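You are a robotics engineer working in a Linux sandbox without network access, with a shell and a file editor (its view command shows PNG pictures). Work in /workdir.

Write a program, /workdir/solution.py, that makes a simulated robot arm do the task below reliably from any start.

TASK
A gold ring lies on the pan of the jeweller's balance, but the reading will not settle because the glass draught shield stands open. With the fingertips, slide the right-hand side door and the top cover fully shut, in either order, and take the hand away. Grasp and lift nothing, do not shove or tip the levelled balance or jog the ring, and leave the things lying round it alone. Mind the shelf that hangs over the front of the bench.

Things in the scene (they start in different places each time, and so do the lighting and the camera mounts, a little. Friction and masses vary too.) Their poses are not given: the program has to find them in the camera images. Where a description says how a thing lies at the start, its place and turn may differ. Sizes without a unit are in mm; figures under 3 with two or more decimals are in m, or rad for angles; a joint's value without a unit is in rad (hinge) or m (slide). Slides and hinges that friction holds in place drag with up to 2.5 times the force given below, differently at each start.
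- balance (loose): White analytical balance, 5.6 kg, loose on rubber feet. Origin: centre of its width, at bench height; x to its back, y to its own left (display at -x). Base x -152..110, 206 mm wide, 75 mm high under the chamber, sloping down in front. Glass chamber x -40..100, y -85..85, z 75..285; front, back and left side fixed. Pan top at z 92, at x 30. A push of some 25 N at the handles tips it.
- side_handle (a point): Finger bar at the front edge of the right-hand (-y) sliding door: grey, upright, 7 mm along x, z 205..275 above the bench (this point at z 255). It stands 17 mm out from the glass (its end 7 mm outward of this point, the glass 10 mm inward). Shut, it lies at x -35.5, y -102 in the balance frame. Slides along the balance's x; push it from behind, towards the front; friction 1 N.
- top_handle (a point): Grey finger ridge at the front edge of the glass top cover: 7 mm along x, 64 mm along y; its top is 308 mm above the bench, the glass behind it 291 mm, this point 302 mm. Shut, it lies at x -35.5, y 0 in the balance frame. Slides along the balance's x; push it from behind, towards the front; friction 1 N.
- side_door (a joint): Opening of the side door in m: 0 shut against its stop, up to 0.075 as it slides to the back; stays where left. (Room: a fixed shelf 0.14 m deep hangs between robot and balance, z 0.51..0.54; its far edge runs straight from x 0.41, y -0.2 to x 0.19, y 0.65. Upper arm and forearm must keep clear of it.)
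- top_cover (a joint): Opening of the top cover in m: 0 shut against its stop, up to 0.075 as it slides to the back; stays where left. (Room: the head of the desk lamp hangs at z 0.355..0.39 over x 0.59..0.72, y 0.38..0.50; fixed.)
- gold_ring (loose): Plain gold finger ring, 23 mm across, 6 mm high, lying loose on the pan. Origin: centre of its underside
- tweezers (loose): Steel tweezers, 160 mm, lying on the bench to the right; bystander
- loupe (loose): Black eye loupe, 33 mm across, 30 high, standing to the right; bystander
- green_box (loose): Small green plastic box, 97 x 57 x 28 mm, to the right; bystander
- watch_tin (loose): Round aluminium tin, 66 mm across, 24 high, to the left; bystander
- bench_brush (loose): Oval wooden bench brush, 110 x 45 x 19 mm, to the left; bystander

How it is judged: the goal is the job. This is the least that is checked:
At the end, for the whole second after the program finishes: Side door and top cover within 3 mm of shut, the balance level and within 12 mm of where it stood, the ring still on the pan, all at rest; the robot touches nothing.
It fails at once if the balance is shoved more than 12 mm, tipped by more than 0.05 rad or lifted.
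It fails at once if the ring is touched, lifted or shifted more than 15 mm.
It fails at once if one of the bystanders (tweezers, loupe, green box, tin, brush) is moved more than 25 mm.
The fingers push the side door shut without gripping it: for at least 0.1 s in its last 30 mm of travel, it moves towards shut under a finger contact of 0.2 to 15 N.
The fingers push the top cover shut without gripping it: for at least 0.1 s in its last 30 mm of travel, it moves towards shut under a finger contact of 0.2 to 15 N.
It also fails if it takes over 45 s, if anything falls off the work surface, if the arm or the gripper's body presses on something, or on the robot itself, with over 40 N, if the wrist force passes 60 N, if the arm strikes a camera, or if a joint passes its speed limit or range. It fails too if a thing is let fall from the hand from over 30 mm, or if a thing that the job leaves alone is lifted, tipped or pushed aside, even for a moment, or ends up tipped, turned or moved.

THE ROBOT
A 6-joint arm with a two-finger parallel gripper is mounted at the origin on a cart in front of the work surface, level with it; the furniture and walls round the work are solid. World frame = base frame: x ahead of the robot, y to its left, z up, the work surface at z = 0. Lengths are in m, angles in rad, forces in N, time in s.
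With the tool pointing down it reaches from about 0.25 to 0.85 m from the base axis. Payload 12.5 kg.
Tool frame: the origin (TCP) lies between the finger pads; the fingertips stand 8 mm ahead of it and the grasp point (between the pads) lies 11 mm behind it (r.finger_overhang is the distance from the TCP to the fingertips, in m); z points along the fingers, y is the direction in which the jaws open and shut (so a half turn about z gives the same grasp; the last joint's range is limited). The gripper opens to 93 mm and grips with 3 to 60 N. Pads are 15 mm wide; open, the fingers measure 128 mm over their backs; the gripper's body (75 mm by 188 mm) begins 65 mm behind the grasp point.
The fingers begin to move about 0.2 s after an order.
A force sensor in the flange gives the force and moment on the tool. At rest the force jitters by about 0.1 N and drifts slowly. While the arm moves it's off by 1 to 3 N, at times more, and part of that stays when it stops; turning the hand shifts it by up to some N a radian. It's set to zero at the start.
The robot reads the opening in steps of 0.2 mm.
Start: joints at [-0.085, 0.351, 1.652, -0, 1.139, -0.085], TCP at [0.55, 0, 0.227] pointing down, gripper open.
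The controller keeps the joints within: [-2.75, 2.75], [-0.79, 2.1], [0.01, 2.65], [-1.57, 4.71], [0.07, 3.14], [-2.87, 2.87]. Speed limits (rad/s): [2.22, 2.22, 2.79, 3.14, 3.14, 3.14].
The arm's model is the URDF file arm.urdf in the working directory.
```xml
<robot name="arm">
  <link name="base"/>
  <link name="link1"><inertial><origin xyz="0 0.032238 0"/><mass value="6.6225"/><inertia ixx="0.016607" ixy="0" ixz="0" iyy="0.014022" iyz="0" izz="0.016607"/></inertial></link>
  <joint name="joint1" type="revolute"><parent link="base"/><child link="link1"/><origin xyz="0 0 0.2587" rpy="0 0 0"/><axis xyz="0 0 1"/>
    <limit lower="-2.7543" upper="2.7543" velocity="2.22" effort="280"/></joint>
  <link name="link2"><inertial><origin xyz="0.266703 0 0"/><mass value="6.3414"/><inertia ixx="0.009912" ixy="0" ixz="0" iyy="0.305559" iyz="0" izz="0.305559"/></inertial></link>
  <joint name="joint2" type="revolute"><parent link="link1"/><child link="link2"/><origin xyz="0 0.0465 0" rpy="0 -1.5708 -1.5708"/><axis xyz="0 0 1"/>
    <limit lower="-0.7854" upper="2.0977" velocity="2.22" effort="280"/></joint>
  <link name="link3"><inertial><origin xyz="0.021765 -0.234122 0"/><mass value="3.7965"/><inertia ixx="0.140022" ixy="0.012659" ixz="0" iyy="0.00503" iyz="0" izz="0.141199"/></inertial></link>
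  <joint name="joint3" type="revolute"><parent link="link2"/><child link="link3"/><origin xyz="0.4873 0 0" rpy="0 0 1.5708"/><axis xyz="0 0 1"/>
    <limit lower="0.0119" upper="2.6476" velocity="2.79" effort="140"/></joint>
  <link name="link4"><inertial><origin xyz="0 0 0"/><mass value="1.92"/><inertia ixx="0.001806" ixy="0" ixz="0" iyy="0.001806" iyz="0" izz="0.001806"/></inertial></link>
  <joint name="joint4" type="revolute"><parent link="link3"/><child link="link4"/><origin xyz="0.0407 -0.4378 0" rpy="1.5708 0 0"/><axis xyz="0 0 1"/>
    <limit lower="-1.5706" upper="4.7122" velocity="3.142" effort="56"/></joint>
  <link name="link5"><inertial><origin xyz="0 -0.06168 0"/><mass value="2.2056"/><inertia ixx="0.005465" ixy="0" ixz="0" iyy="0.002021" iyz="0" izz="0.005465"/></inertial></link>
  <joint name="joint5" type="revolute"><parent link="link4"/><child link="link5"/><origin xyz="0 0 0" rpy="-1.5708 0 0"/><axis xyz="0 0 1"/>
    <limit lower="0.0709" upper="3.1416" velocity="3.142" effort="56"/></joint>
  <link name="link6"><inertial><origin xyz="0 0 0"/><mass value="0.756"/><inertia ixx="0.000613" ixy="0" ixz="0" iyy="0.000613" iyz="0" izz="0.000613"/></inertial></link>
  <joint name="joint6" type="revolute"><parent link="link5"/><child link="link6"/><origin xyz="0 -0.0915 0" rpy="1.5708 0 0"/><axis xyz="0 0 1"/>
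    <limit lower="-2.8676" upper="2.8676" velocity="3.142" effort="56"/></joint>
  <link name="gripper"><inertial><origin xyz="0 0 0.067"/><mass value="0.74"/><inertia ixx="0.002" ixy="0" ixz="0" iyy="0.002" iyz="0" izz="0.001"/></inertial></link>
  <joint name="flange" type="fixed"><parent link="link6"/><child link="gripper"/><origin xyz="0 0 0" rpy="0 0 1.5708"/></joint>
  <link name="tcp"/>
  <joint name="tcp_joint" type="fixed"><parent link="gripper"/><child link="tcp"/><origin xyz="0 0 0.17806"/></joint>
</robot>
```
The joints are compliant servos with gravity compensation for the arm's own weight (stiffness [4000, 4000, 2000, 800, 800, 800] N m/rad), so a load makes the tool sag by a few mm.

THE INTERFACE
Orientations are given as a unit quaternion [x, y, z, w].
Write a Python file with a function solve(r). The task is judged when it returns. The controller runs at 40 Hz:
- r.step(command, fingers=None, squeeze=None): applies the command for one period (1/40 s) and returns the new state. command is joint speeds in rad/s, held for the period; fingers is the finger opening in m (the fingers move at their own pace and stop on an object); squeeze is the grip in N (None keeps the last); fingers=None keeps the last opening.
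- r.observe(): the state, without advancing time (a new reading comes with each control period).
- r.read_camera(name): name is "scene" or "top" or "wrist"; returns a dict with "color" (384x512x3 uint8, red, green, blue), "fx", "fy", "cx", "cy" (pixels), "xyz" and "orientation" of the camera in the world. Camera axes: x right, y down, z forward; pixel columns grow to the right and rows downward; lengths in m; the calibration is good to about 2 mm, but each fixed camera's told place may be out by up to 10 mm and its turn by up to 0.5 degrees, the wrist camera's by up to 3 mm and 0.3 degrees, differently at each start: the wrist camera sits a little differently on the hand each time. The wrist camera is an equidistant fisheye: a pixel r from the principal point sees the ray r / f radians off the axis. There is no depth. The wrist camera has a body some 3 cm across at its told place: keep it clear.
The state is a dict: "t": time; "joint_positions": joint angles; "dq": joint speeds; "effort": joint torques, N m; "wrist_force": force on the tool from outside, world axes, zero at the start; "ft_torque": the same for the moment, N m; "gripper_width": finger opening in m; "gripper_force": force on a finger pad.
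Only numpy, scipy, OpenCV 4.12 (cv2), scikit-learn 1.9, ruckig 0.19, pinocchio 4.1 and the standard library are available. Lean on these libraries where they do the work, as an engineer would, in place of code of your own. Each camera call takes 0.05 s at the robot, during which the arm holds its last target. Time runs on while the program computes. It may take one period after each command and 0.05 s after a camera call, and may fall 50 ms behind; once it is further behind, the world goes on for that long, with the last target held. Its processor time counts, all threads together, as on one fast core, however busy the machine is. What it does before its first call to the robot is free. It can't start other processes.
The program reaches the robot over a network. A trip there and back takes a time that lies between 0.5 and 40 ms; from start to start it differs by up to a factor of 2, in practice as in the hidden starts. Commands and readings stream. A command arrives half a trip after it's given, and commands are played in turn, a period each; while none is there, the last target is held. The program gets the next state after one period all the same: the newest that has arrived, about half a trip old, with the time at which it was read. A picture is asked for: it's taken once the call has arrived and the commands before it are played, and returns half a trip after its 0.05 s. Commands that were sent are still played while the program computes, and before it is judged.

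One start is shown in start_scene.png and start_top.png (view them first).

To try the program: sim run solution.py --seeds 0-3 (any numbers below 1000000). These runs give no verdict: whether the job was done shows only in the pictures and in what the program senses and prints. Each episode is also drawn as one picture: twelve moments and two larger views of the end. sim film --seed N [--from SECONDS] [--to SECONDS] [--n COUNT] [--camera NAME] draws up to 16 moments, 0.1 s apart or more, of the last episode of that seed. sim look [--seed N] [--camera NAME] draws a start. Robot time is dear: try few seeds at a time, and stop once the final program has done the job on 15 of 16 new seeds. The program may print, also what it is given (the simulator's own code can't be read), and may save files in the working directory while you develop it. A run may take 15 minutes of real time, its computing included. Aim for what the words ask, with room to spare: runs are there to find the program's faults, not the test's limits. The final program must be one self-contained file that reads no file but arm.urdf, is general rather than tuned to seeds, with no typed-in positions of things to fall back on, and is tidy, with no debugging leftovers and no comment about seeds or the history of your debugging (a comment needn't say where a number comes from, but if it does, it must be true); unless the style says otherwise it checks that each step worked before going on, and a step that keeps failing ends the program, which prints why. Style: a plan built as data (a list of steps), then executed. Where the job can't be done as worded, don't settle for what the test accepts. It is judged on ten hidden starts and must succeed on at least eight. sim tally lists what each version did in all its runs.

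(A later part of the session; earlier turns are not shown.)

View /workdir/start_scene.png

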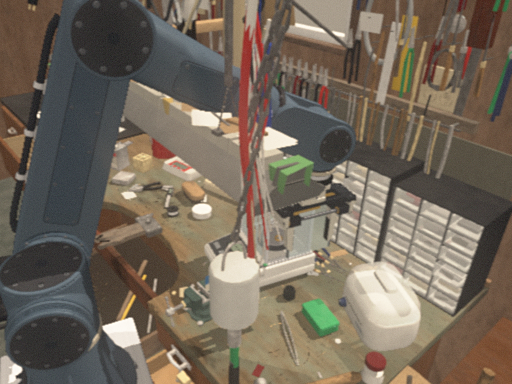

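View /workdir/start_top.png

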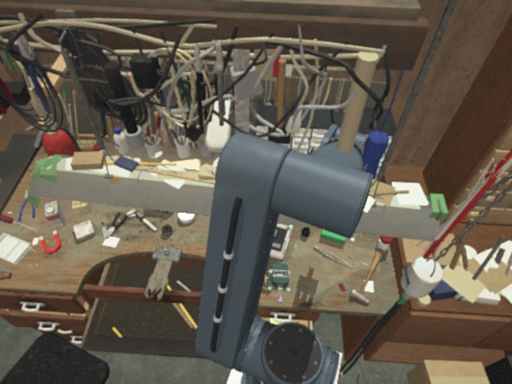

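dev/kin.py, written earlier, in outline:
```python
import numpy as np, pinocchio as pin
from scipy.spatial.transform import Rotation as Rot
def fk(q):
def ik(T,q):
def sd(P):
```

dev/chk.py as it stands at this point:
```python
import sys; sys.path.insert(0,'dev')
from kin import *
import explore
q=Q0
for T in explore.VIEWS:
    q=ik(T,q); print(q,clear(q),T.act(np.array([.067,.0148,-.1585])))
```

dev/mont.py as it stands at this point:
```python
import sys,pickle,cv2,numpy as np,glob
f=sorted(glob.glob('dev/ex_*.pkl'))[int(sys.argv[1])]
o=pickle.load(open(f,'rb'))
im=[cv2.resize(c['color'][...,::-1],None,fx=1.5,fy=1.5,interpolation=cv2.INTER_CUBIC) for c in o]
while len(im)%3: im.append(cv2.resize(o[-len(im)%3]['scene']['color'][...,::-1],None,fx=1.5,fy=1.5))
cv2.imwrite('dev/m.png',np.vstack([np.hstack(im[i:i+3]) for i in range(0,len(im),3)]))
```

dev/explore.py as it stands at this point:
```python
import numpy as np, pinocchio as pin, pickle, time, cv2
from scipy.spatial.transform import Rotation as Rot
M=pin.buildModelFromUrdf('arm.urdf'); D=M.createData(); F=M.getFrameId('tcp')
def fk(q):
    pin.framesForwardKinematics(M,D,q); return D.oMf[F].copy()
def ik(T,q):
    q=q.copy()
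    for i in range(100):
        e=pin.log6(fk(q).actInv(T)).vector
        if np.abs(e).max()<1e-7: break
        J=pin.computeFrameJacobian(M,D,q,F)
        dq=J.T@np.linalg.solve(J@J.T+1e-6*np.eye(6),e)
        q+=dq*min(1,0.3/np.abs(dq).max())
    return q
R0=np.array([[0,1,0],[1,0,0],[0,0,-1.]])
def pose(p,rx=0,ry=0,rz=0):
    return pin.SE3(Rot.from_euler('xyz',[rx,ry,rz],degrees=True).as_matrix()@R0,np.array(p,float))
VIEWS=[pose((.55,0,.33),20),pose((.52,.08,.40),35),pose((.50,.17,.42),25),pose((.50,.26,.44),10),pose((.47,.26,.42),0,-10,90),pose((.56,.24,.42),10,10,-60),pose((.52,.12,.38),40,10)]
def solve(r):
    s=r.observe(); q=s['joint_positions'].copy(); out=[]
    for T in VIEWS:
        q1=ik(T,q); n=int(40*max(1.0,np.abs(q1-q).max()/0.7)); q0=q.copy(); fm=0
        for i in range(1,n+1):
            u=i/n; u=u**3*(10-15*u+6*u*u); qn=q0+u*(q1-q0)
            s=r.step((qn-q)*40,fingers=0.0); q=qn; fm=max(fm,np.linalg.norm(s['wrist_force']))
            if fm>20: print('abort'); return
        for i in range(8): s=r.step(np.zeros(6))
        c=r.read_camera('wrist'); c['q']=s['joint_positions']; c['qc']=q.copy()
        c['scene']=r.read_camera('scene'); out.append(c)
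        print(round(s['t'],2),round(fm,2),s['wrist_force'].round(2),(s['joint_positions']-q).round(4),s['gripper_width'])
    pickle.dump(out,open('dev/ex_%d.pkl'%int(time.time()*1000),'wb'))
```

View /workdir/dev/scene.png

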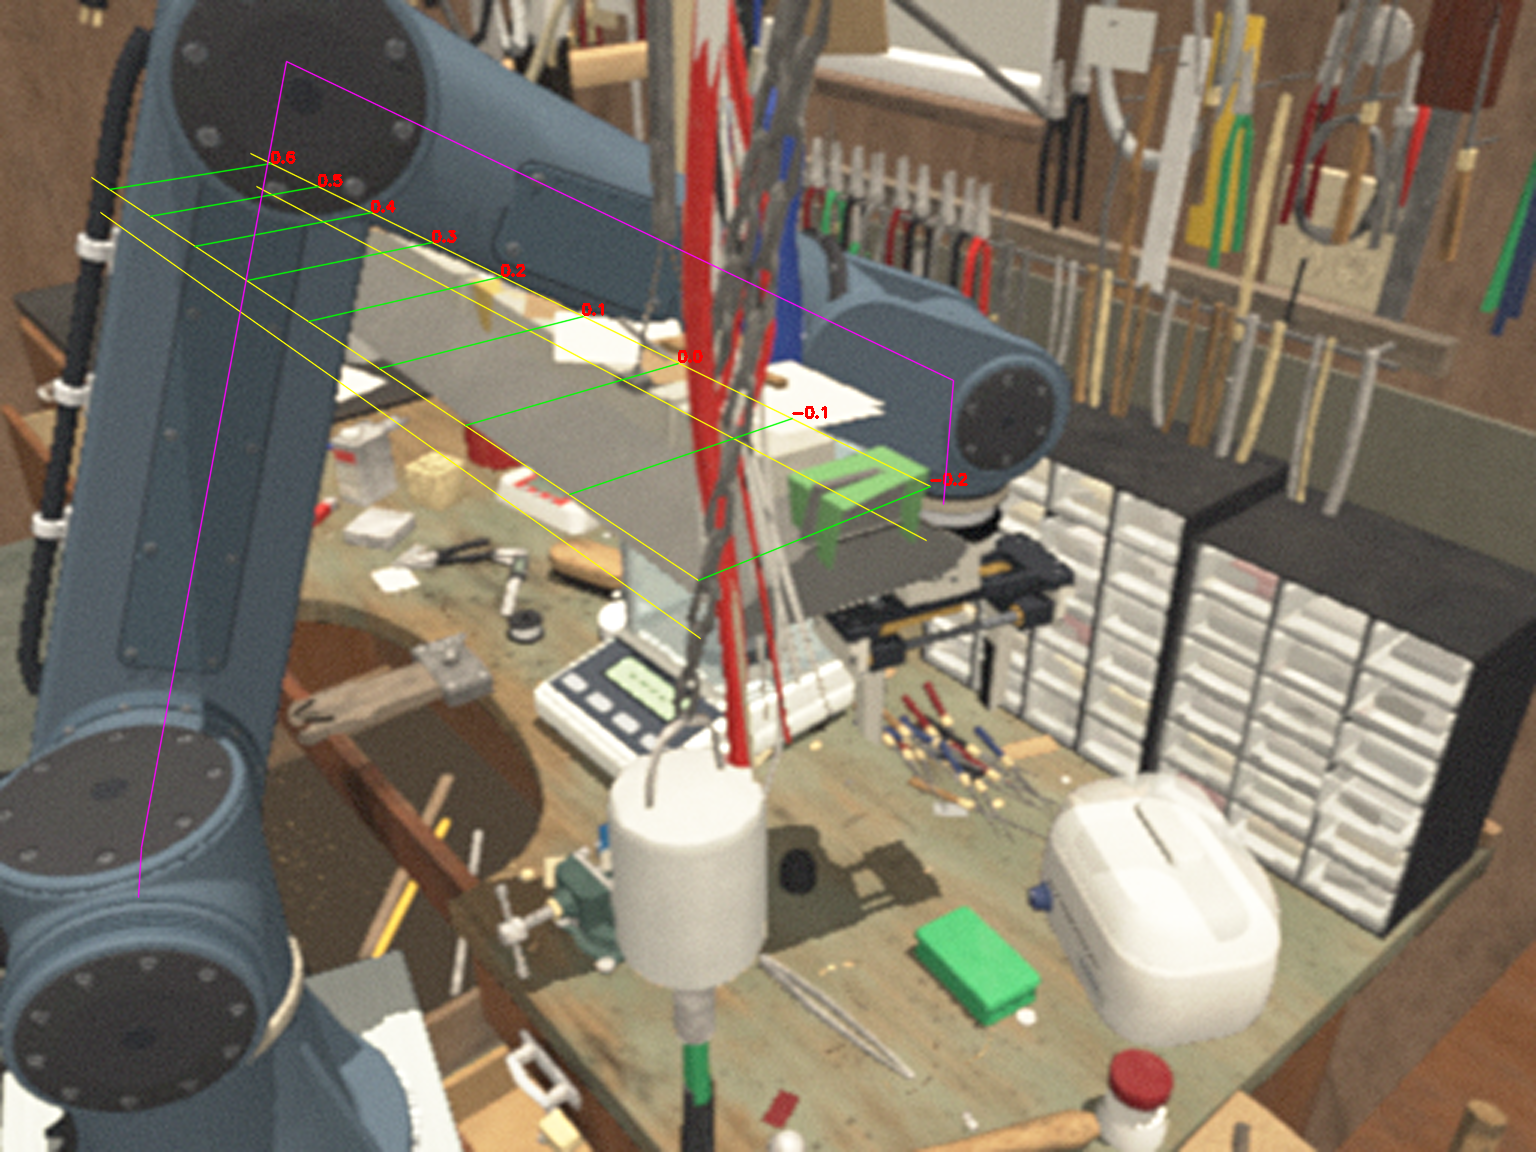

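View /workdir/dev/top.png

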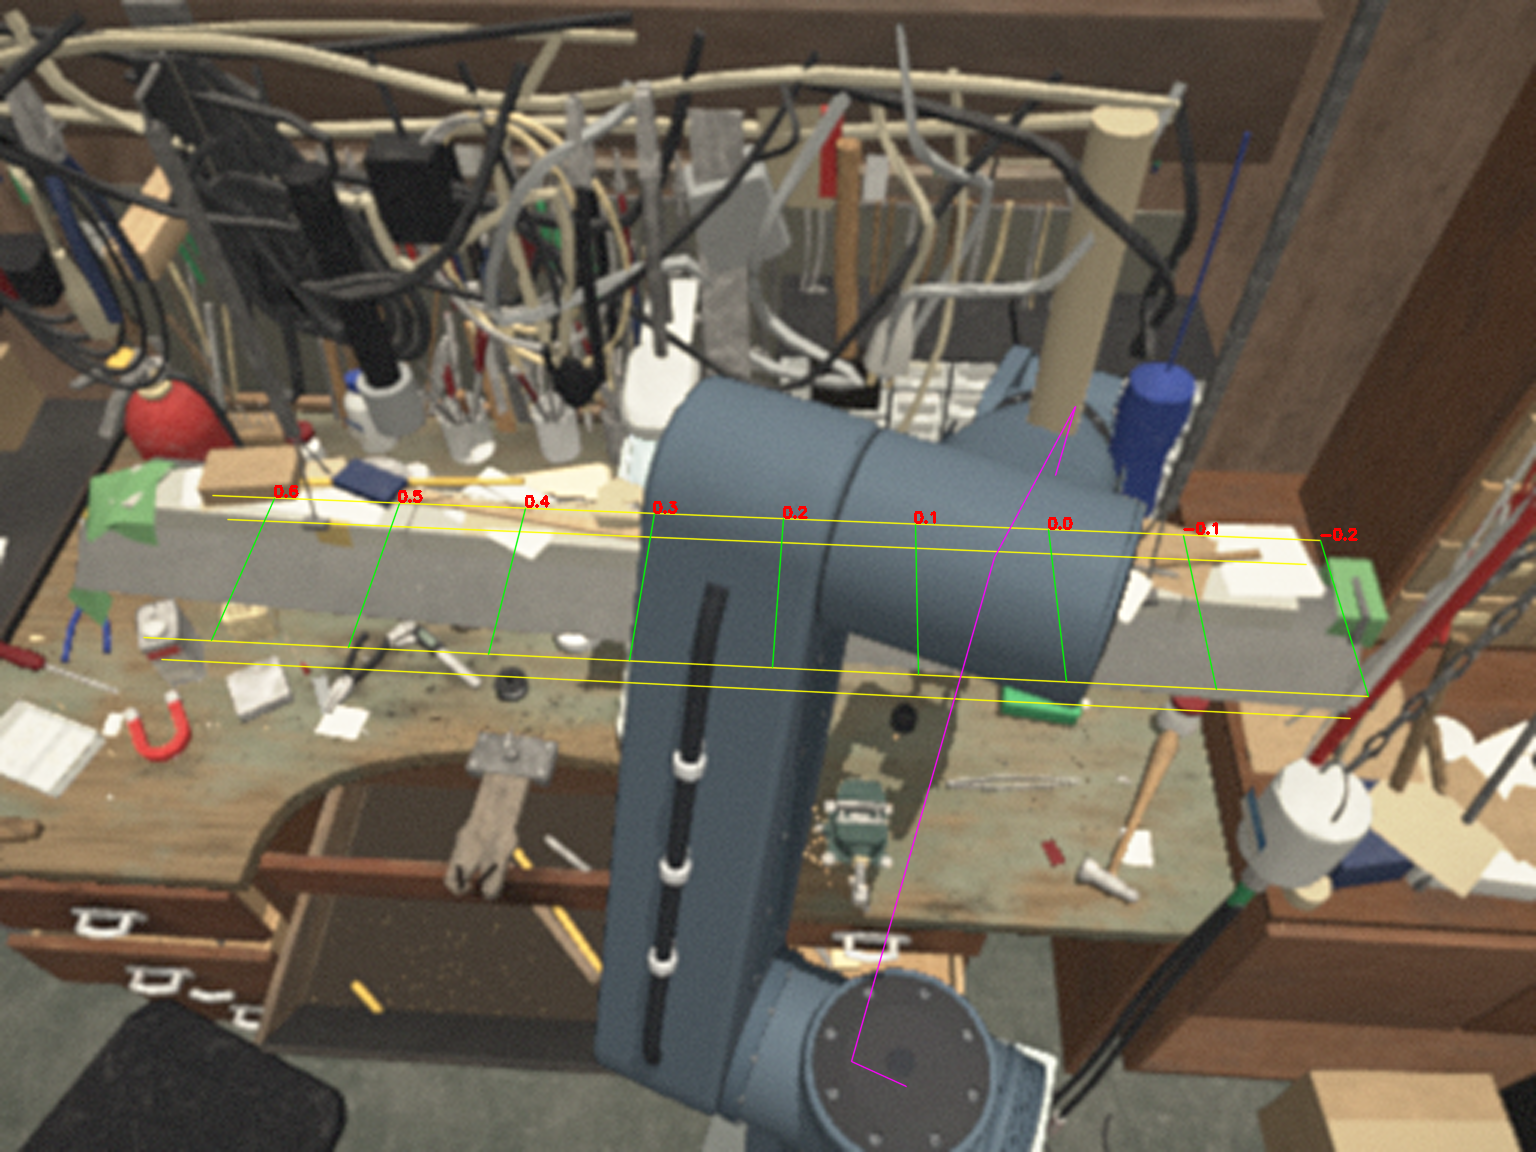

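```bash
cd /workdir; cat > dev/tri.py <<'E'
import sys; sys.path.insert(0,'dev')
from kin import *
import pickle,glob,cv2
d=pickle.load(open(sorted(glob.glob('dev/probe_*.pkl'))[0],'rb'))
def ray(c,u,v):
    u=u/3-.5;v=v/3-.5
    return Rot.from_quat(c['orientation']).apply([(u-c['cx'])/c['fx'],(v-c['cy'])/c['fy'],1])
def hit(top,s1,s2):
    s,t=d['scene'],d['top']; nn=np.cross(ray(s,*s1),ray(s,*s2)); r=ray(t,*top)
    return t['xyz']+r*((s['xyz']-t['xyz'])@nn/(r@nn))
print('beige',hit((1125,120),(680,0),(683,170)),hit((1058,420),(680,0),(683,170)))
print('blue',hit((1162,380),(790,150),(790,350)),hit((1135,500),(790,150),(790,350)))
print('rod',hit((1180,500),(662,0),(668,200)),hit((1380,0),(662,0),(668,200)))
t=d['top']
for nm,p in dict(rail=(800,75),rail2=(400,70),plug=(575,385),loop=(800,385),lamp=(660,400),wood=(848,350),blk=(370,370),bx=(410,220),grey=(720,350)).items():
    r=ray(t,*p)
    print(nm,[ (t['xyz']+r*(((A-t['xyz'][:2])@n+o)/(r[:2]@n))).round(3) for o in (-.03,.1,.25)])
E
python3 dev/tri.py
```

```text
beige [0.3761 0.0218 0.8673] [0.3702 0.0147 0.6427]
blue [ 0.4062 -0.0479  0.6665] [ 0.4023 -0.0588  0.5473]
rod [ 0.3261 -0.0767  0.6353] [ 0.3298 -0.0729  0.9662]
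rail [array([0.28 , 0.183, 0.918]), array([0.404, 0.22 , 0.848]), array([0.548, 0.264, 0.768])]
rail2 [array([0.228, 0.382, 0.917]), array([0.341, 0.467, 0.847]), array([0.47 , 0.566, 0.766])]
plug [array([0.243, 0.325, 0.703]), array([0.359, 0.397, 0.581]), array([0.492, 0.48 , 0.441])]
loop [array([0.281, 0.181, 0.709]), array([0.405, 0.218, 0.59 ]), array([0.549, 0.261, 0.452])]
lamp [array([0.257, 0.271, 0.692]), array([0.376, 0.33 , 0.568]), array([0.513, 0.398, 0.425])]
wood [array([0.288, 0.152, 0.74 ]), array([0.414, 0.182, 0.628]), array([0.56 , 0.217, 0.498])]
blk [array([0.209, 0.458, 0.71 ]), array([0.316, 0.562, 0.59 ]), array([0.44 , 0.681, 0.452])]
bx [array([0.224, 0.401, 0.827]), array([0.335, 0.491, 0.736]), array([0.463, 0.594, 0.63 ])]
grey [array([0.268, 0.23 , 0.737]), array([0.389, 0.279, 0.624]), array([0.53 , 0.336, 0.493])]
```

```bash
cd /workdir; python3 - <<'E'
import re
s=open('dev/explore.py').read()
s=re.sub(r"VIEWS=.*\n","VIEWS=[pose((.55,.06,.34)),pose((.52,.15,.40),20),pose((.50,.21,.40),32),pose((.50,.26,.42),10),pose((.50,.24,.41),10,5,-90),pose((.50,.17,.38),20,10,-60),pose((.52,.12,.36),12,10),pose((.62,.05,.24),0,0,0)]\n",s)
open('dev/explore.py','w').write(s)
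E
cat >> dev/kin.py <<'E'
def upper(q):
    h=.54-.2587; rad=h*np.tan(q[1])+.055/np.cos(q[1])
    return max(n@np.array([rad*np.cos(q[0])-l*np.sin(q[0]),rad*np.sin(q[0])+l*np.cos(q[0])]) for l in(.14,.24))
E
cat > dev/chk.py <<'E'
import sys; sys.path.insert(0,'dev')
from kin import *
import explore
q=Q0; print(upper(q))
for T in explore.VIEWS:
    q=ik(T,q); print(q,clear(q),round(upper(q),3),T.act(np.array([.067,.0148,-.1585])))
E
python3 dev/chk.py
```

```text
0.23206562332316313
[0.0245 0.266  1.4868 0.     1.3887 0.0245] [0.1175 0.1057 0.2124] 0.185 [0.5648 0.127  0.4985]
[ 0.0217  0.185   1.4863  0.3509  1.469  -0.0141] [0.1426 0.1303 0.2052] 0.161 [0.5348 0.1587 0.5719]
[ 0.0412  0.1586  1.5754  0.5661  1.4108 -0.0523] [0.1512 0.113  0.1777] 0.149 [0.5148 0.1828 0.5699]
[0.3174 0.2164 1.3738 0.1662 1.4975 0.3097] [0.1447 0.1492 0.2398] 0.109 [0.5148 0.2985 0.5877]
[0.3536 0.1353 1.496  0.0211 1.3165 1.9287] [0.1718 0.1431 0.1987] 0.079 [0.5385 0.2106 0.5758]
[0.0883 0.049  1.696  0.3242 1.1614 1.0716] [0.1853 0.1061 0.1362] 0.107 [0.5298 0.1359 0.5467]
[0.0308 0.2928 1.4278 0.2147 1.5886 0.0349] [0.1093 0.1119 0.2311] 0.192 [0.5639 0.1526 0.5238]
[0.0056 0.4701 1.4387 0.     1.2328 0.0056] [0.051  0.062  0.2659] 0.257 [0.6348 0.117  0.3985]
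```

```bash
cd /workdir; sed -i 's/,pose((.62,.05,.24),0,0,0)//' dev/explore.py; sim run dev/explore.py --seeds 0 && python3 dev/mont.py -1
```

View /workdir/dev/m.png

```text
seed 0: ran (12.41 s)
  peaks (forces smoothed over 0.04 s; joint_speed as a share of its limit): {'wrist_N': 1.27, 'joint_speed': 0.43}
  printed:
    1.2 2.75 [ 0.28  0.25 -0.43] [ 0.0001 -0.0001  0.     -0.      0.      0.    ] 0.01768
    2.51 3.07 [-0.47 -0.24  1.91] [ 0.     -0.0001  0.0001 -0.0001 -0.      0.    ] 0.000442
    3.81 4.69 [-0.4  -0.79  3.31] [ 0.     -0.0001  0.0001 -0.0001 -0.      0.    ] 0.000442
    5.12 4.72 [-0.43 -0.08  0.97] [ 0.0002  0.      0.     -0.0001  0.      0.    ] 0.000442
    7.72 10.96 [ 6.43 -8.45  1.  ] [ 0.     -0.0001  0.0001 -0.      0.      0.    ] 0.000442
    9.22 11.25 [ 5.17 -5.4   2.18] [-0.0001 -0.0002  0.0001 -0.0001  0.     -0.    ] 0.000442
    11.0 9.28 [0.14 0.55 1.2 ] [-0.      0.0001  0.     -0.     -0.     -0.    ] 0.000442
seed 0 drawn, picture: /workdir/pics/film_4_0.png
1 run
```

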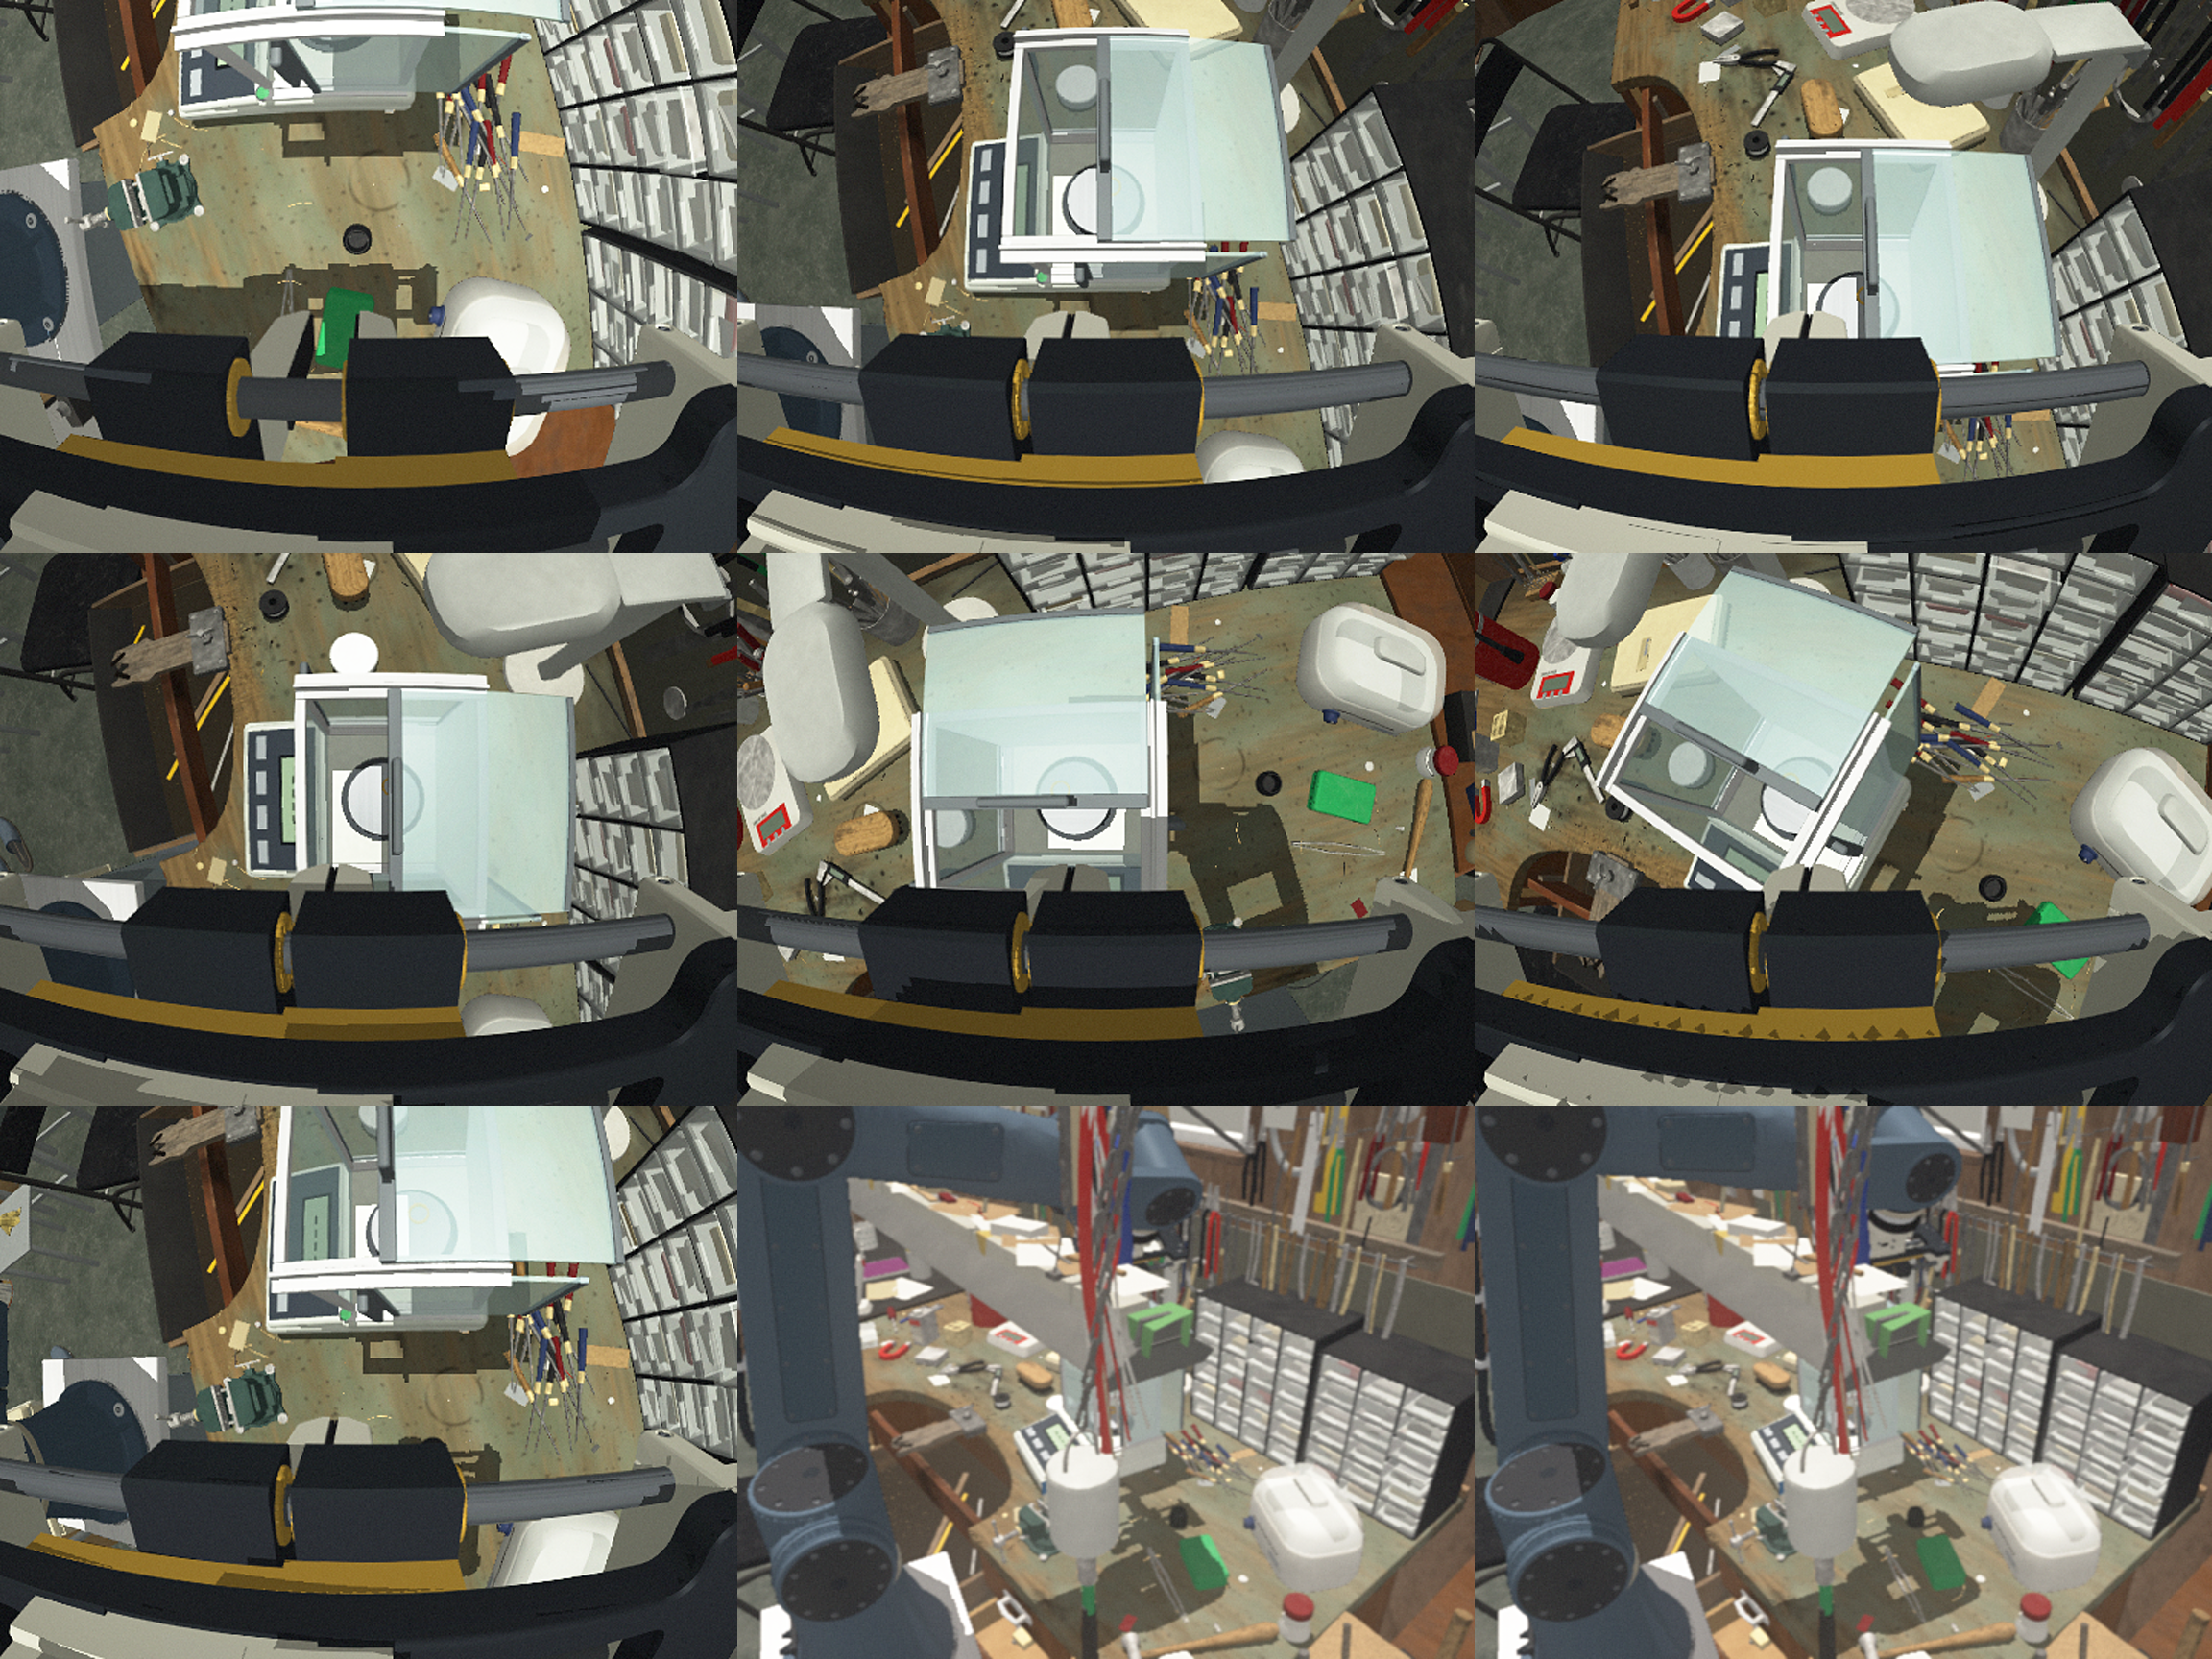

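```bash
cd /workdir; cat > dev/vis.py <<'E'
import sys,pickle,cv2,numpy as np,glob
from scipy.spatial.transform import Rotation as Rot
np.set_printoptions(precision=4,suppress=True,linewidth=160)
def load(i): return pickle.load(open(sorted(glob.glob('dev/ex_*.pkl'))[i],'rb'))
def proj(c,P):
    p=(P-c['xyz'])@Rot.from_quat(c['orientation']).as_matrix()
    rho=np.hypot(p[...,0],p[...,1]); k=np.arctan2(rho,p[...,2])/np.maximum(rho,1e-9)
    return np.stack([c['fx']*k*p[...,0]+c['cx'],c['fy']*k*p[...,1]+c['cy']],-1)
def rect(c,z,x0,x1,y0,y1,res,pose=(0,0,0)):
    X,Y=np.meshgrid(np.arange(x0,x1,res),np.arange(y1,y0,-res))
    cs,sn=np.cos(pose[2]),np.sin(pose[2])
    uv=proj(c,np.stack([pose[0]+cs*X-sn*Y,pose[1]+sn*X+cs*Y,X*0+z],-1)).astype(np.float32)
    return cv2.remap(c['color'],uv[...,0],uv[...,1],cv2.INTER_CUBIC)
E
python3 - <<'E'
import sys; sys.path.insert(0,'dev')
from vis import *
o=load(0)
a=cv2.resize(o[1]['color'][10:220,150:400,::-1],None,fx=4,fy=4,interpolation=cv2.INTER_CUBIC)
b=cv2.resize(o[6]['color'][0:210,170:420,::-1],None,fx=4,fy=4,interpolation=cv2.INTER_CUBIC)
c=cv2.resize(o[0]['color'][0:210,120:370,::-1],None,fx=4,fy=4,interpolation=cv2.INTER_CUBIC)
d=cv2.resize(o[5]['color'][10:220,70:320,::-1],None,fx=4,fy=4,interpolation=cv2.INTER_CUBIC)
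cv2.imwrite('dev/m.png',np.vstack([np.hstack([a,b]),np.hstack([c,d])]))
im=[rect(o[i],.291,.42,.72,.14,.42,.0005)[...,::-1] for i in (1,2,3,4,5,6)]
cv2.imwrite('dev/m2.png',np.vstack([np.hstack(im[:3]),np.hstack(im[3:])]))
E
```

View /workdir/dev/m.png

View /workdir/dev/m2.png

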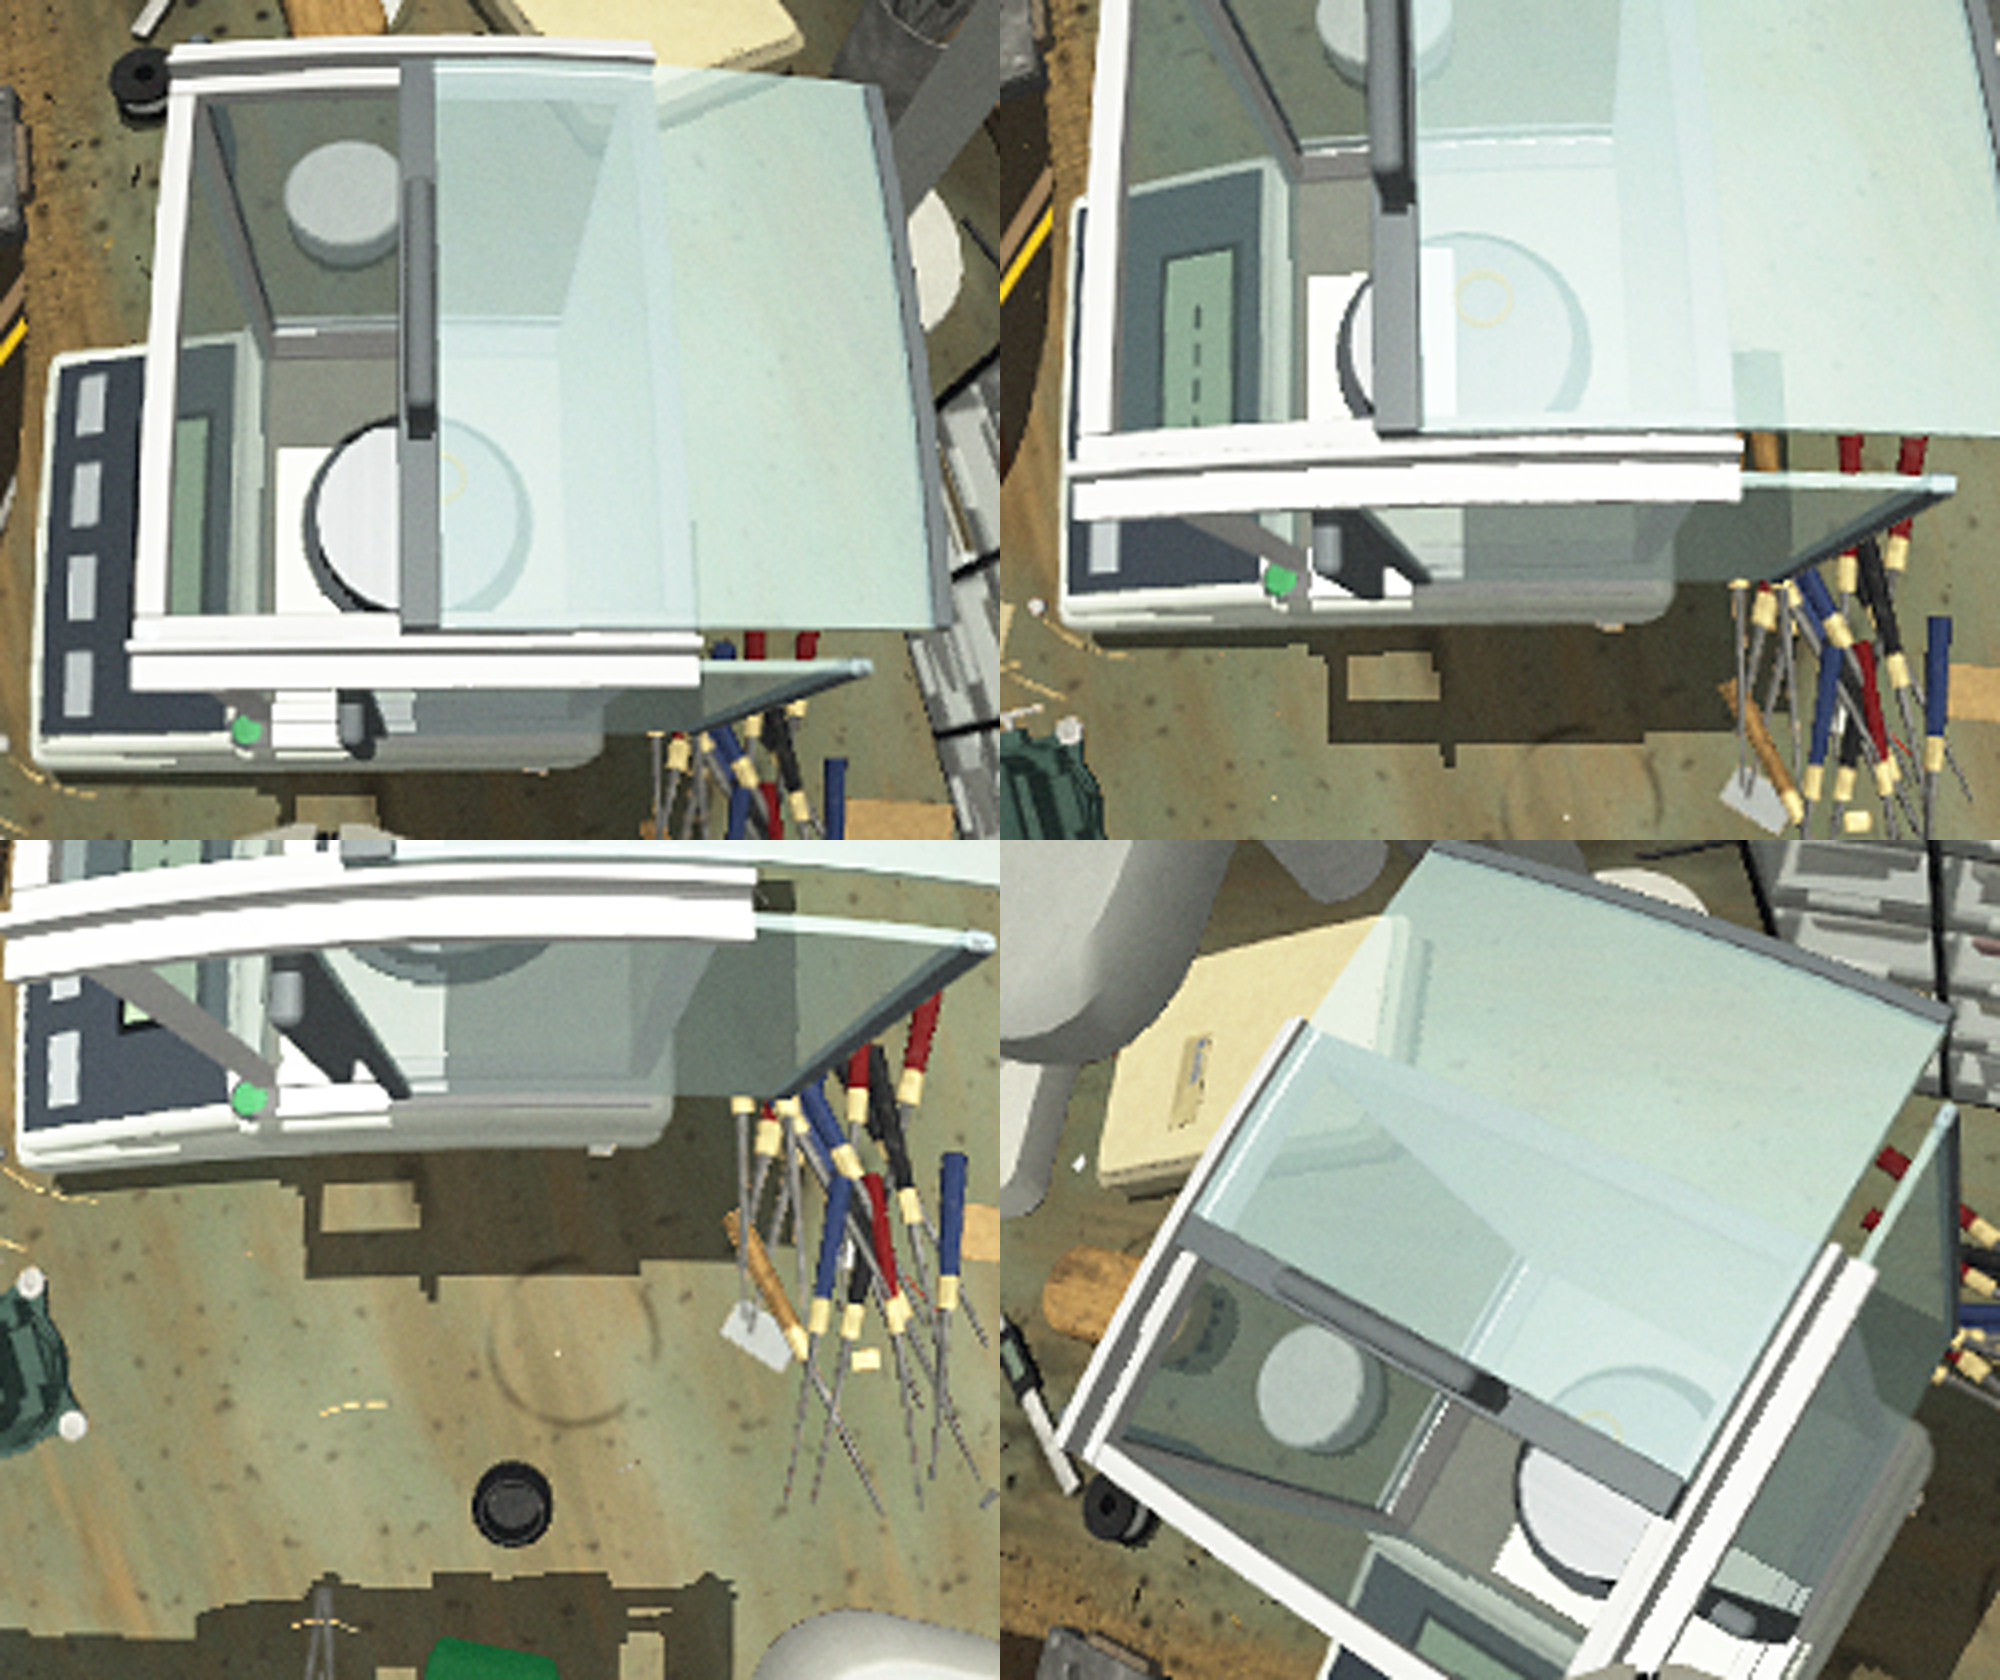

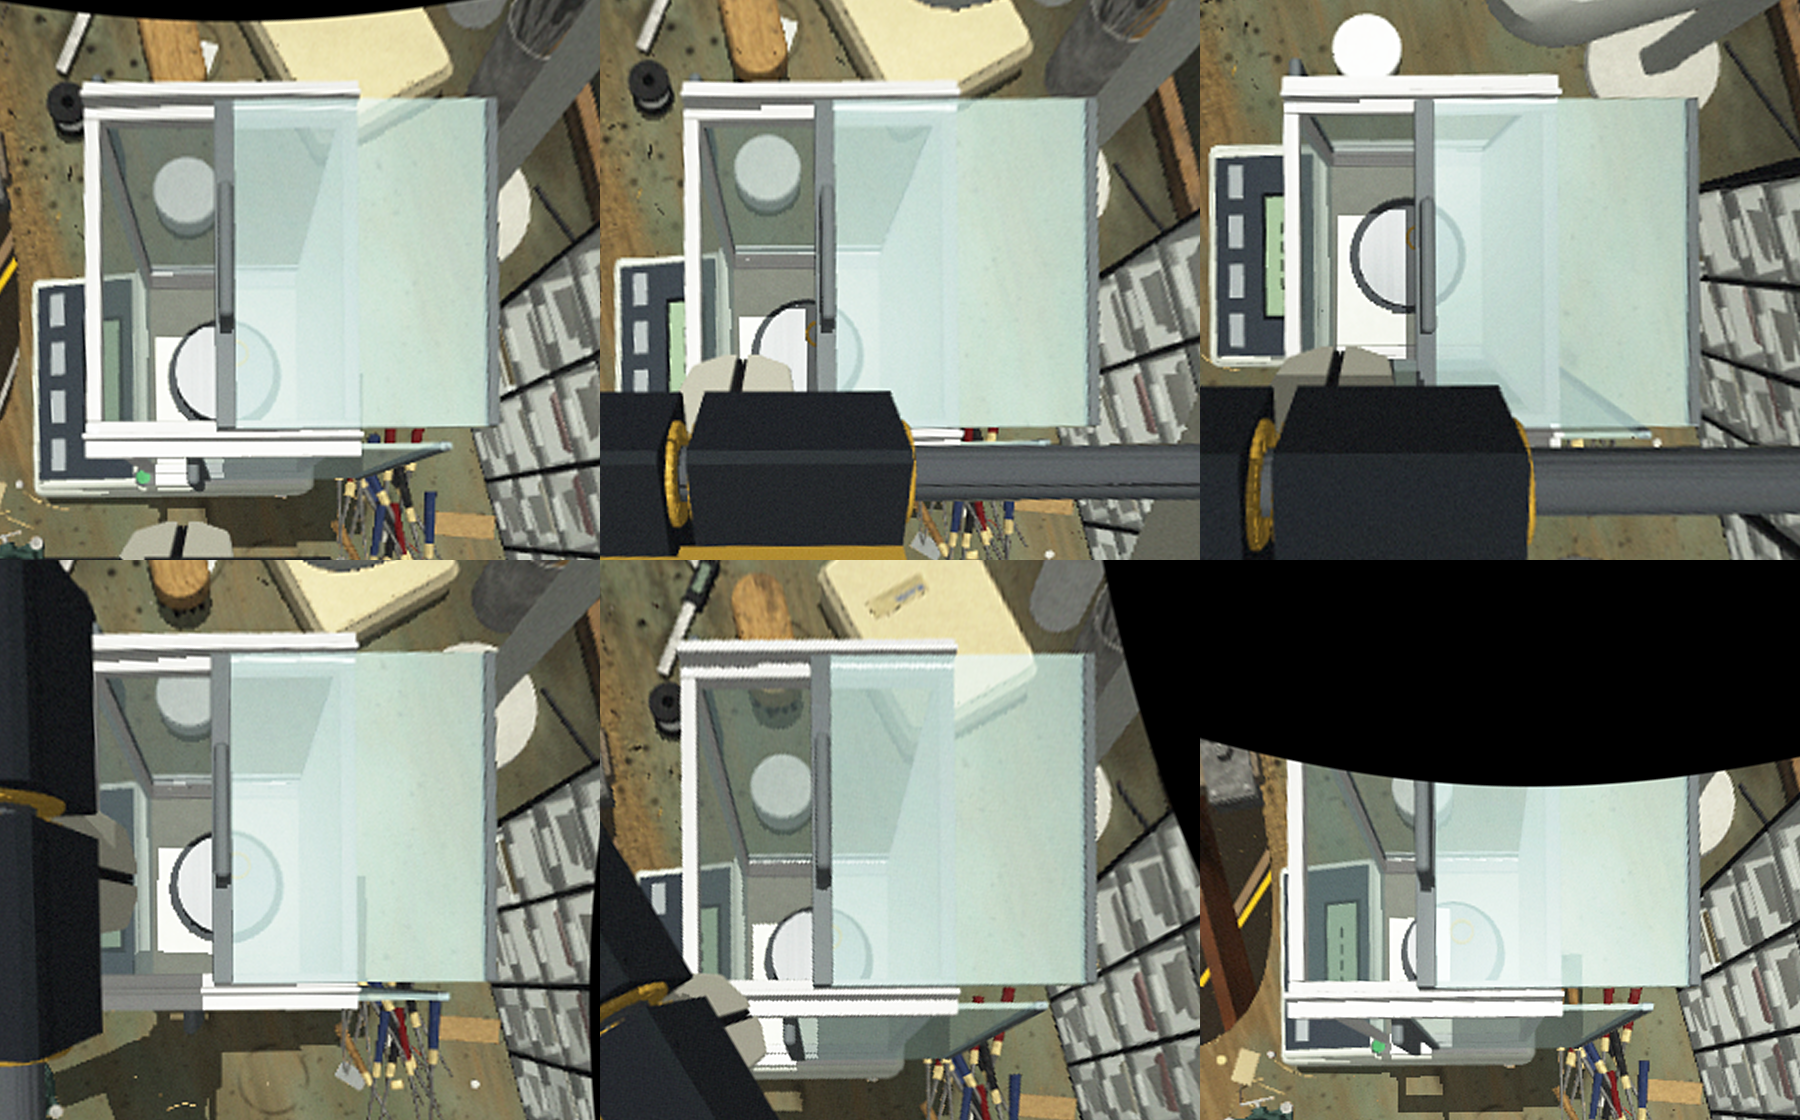

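```bash
cd /workdir; python3 - <<'E'
import re
s=open('dev/explore.py').read()
s=re.sub(r"VIEWS=.*\n","VIEWS=[pose((.55,.06,.34)),pose((.52,.15,.44),18),pose((.50,.22,.43),5),pose((.46,.20,.42),10,0,-70)]\n",s)
s=s.replace("c['scene']=r.read_camera('scene'); ","")
open('dev/explore.py','w').write(s)
E
python3 dev/chk.py; sim run dev/explore.py --seeds 2-5 | grep -v '^    '; python3 - <<'E'
import sys; sys.path.insert(0,'dev')
from vis import *
cv2.imwrite('dev/m.png',np.vstack([np.hstack([c['color'][:260,:,::-1] for c in load(i)]) for i in range(1,5)]))
E
```

View /workdir/dev/m.png

```text
0.23206562332316313
[0.0245 0.266  1.4868 0.     1.3887 0.0245] [0.1175 0.1057 0.2124] 0.185 [0.5648 0.127  0.4985]
[0.0388 0.1744 1.3999 0.314  1.5555 0.0358] [0.1464 0.157  0.2334] 0.154 [0.5348 0.1647 0.6114]
[0.2878 0.2007 1.3632 0.0837 1.5529 0.2873] [0.1482 0.1563 0.2448] 0.108 [0.5148 0.2729 0.5937]
[0.314  0.0348 1.5807 0.0062 1.3516 1.5349] [0.1997 0.1499 0.1777] 0.056 [0.5012 0.1992 0.5877]
seed 2: ran (7.08 s)
  peaks (forces smoothed over 0.04 s; joint_speed as a share of its limit): {'wrist_N': 1.26, 'joint_speed': 0.42}
  printed:
seed 3: ran (7.08 s)
  peaks (forces smoothed over 0.04 s; joint_speed as a share of its limit): {'wrist_N': 1.26, 'joint_speed': 0.42}
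  printed:
seed 4: ran (7.08 s)
  peaks (forces smoothed over 0.04 s; joint_speed as a share of its limit): {'wrist_N': 1.26, 'joint_speed': 0.42}
  printed:
seed 5: ran (7.08 s)
  peaks (forces smoothed over 0.04 s; joint_speed as a share of its limit): {'wrist_N': 1.25, 'joint_speed': 0.42}
  printed:
seed 2 drawn, picture: /workdir/pics/film_8_2.png
seed 3 drawn, picture: /workdir/pics/film_8_3.png
seed 4 drawn, picture: /workdir/pics/film_8_4.png
seed 5 drawn, picture: /workdir/pics/film_8_5.png
4 run
```

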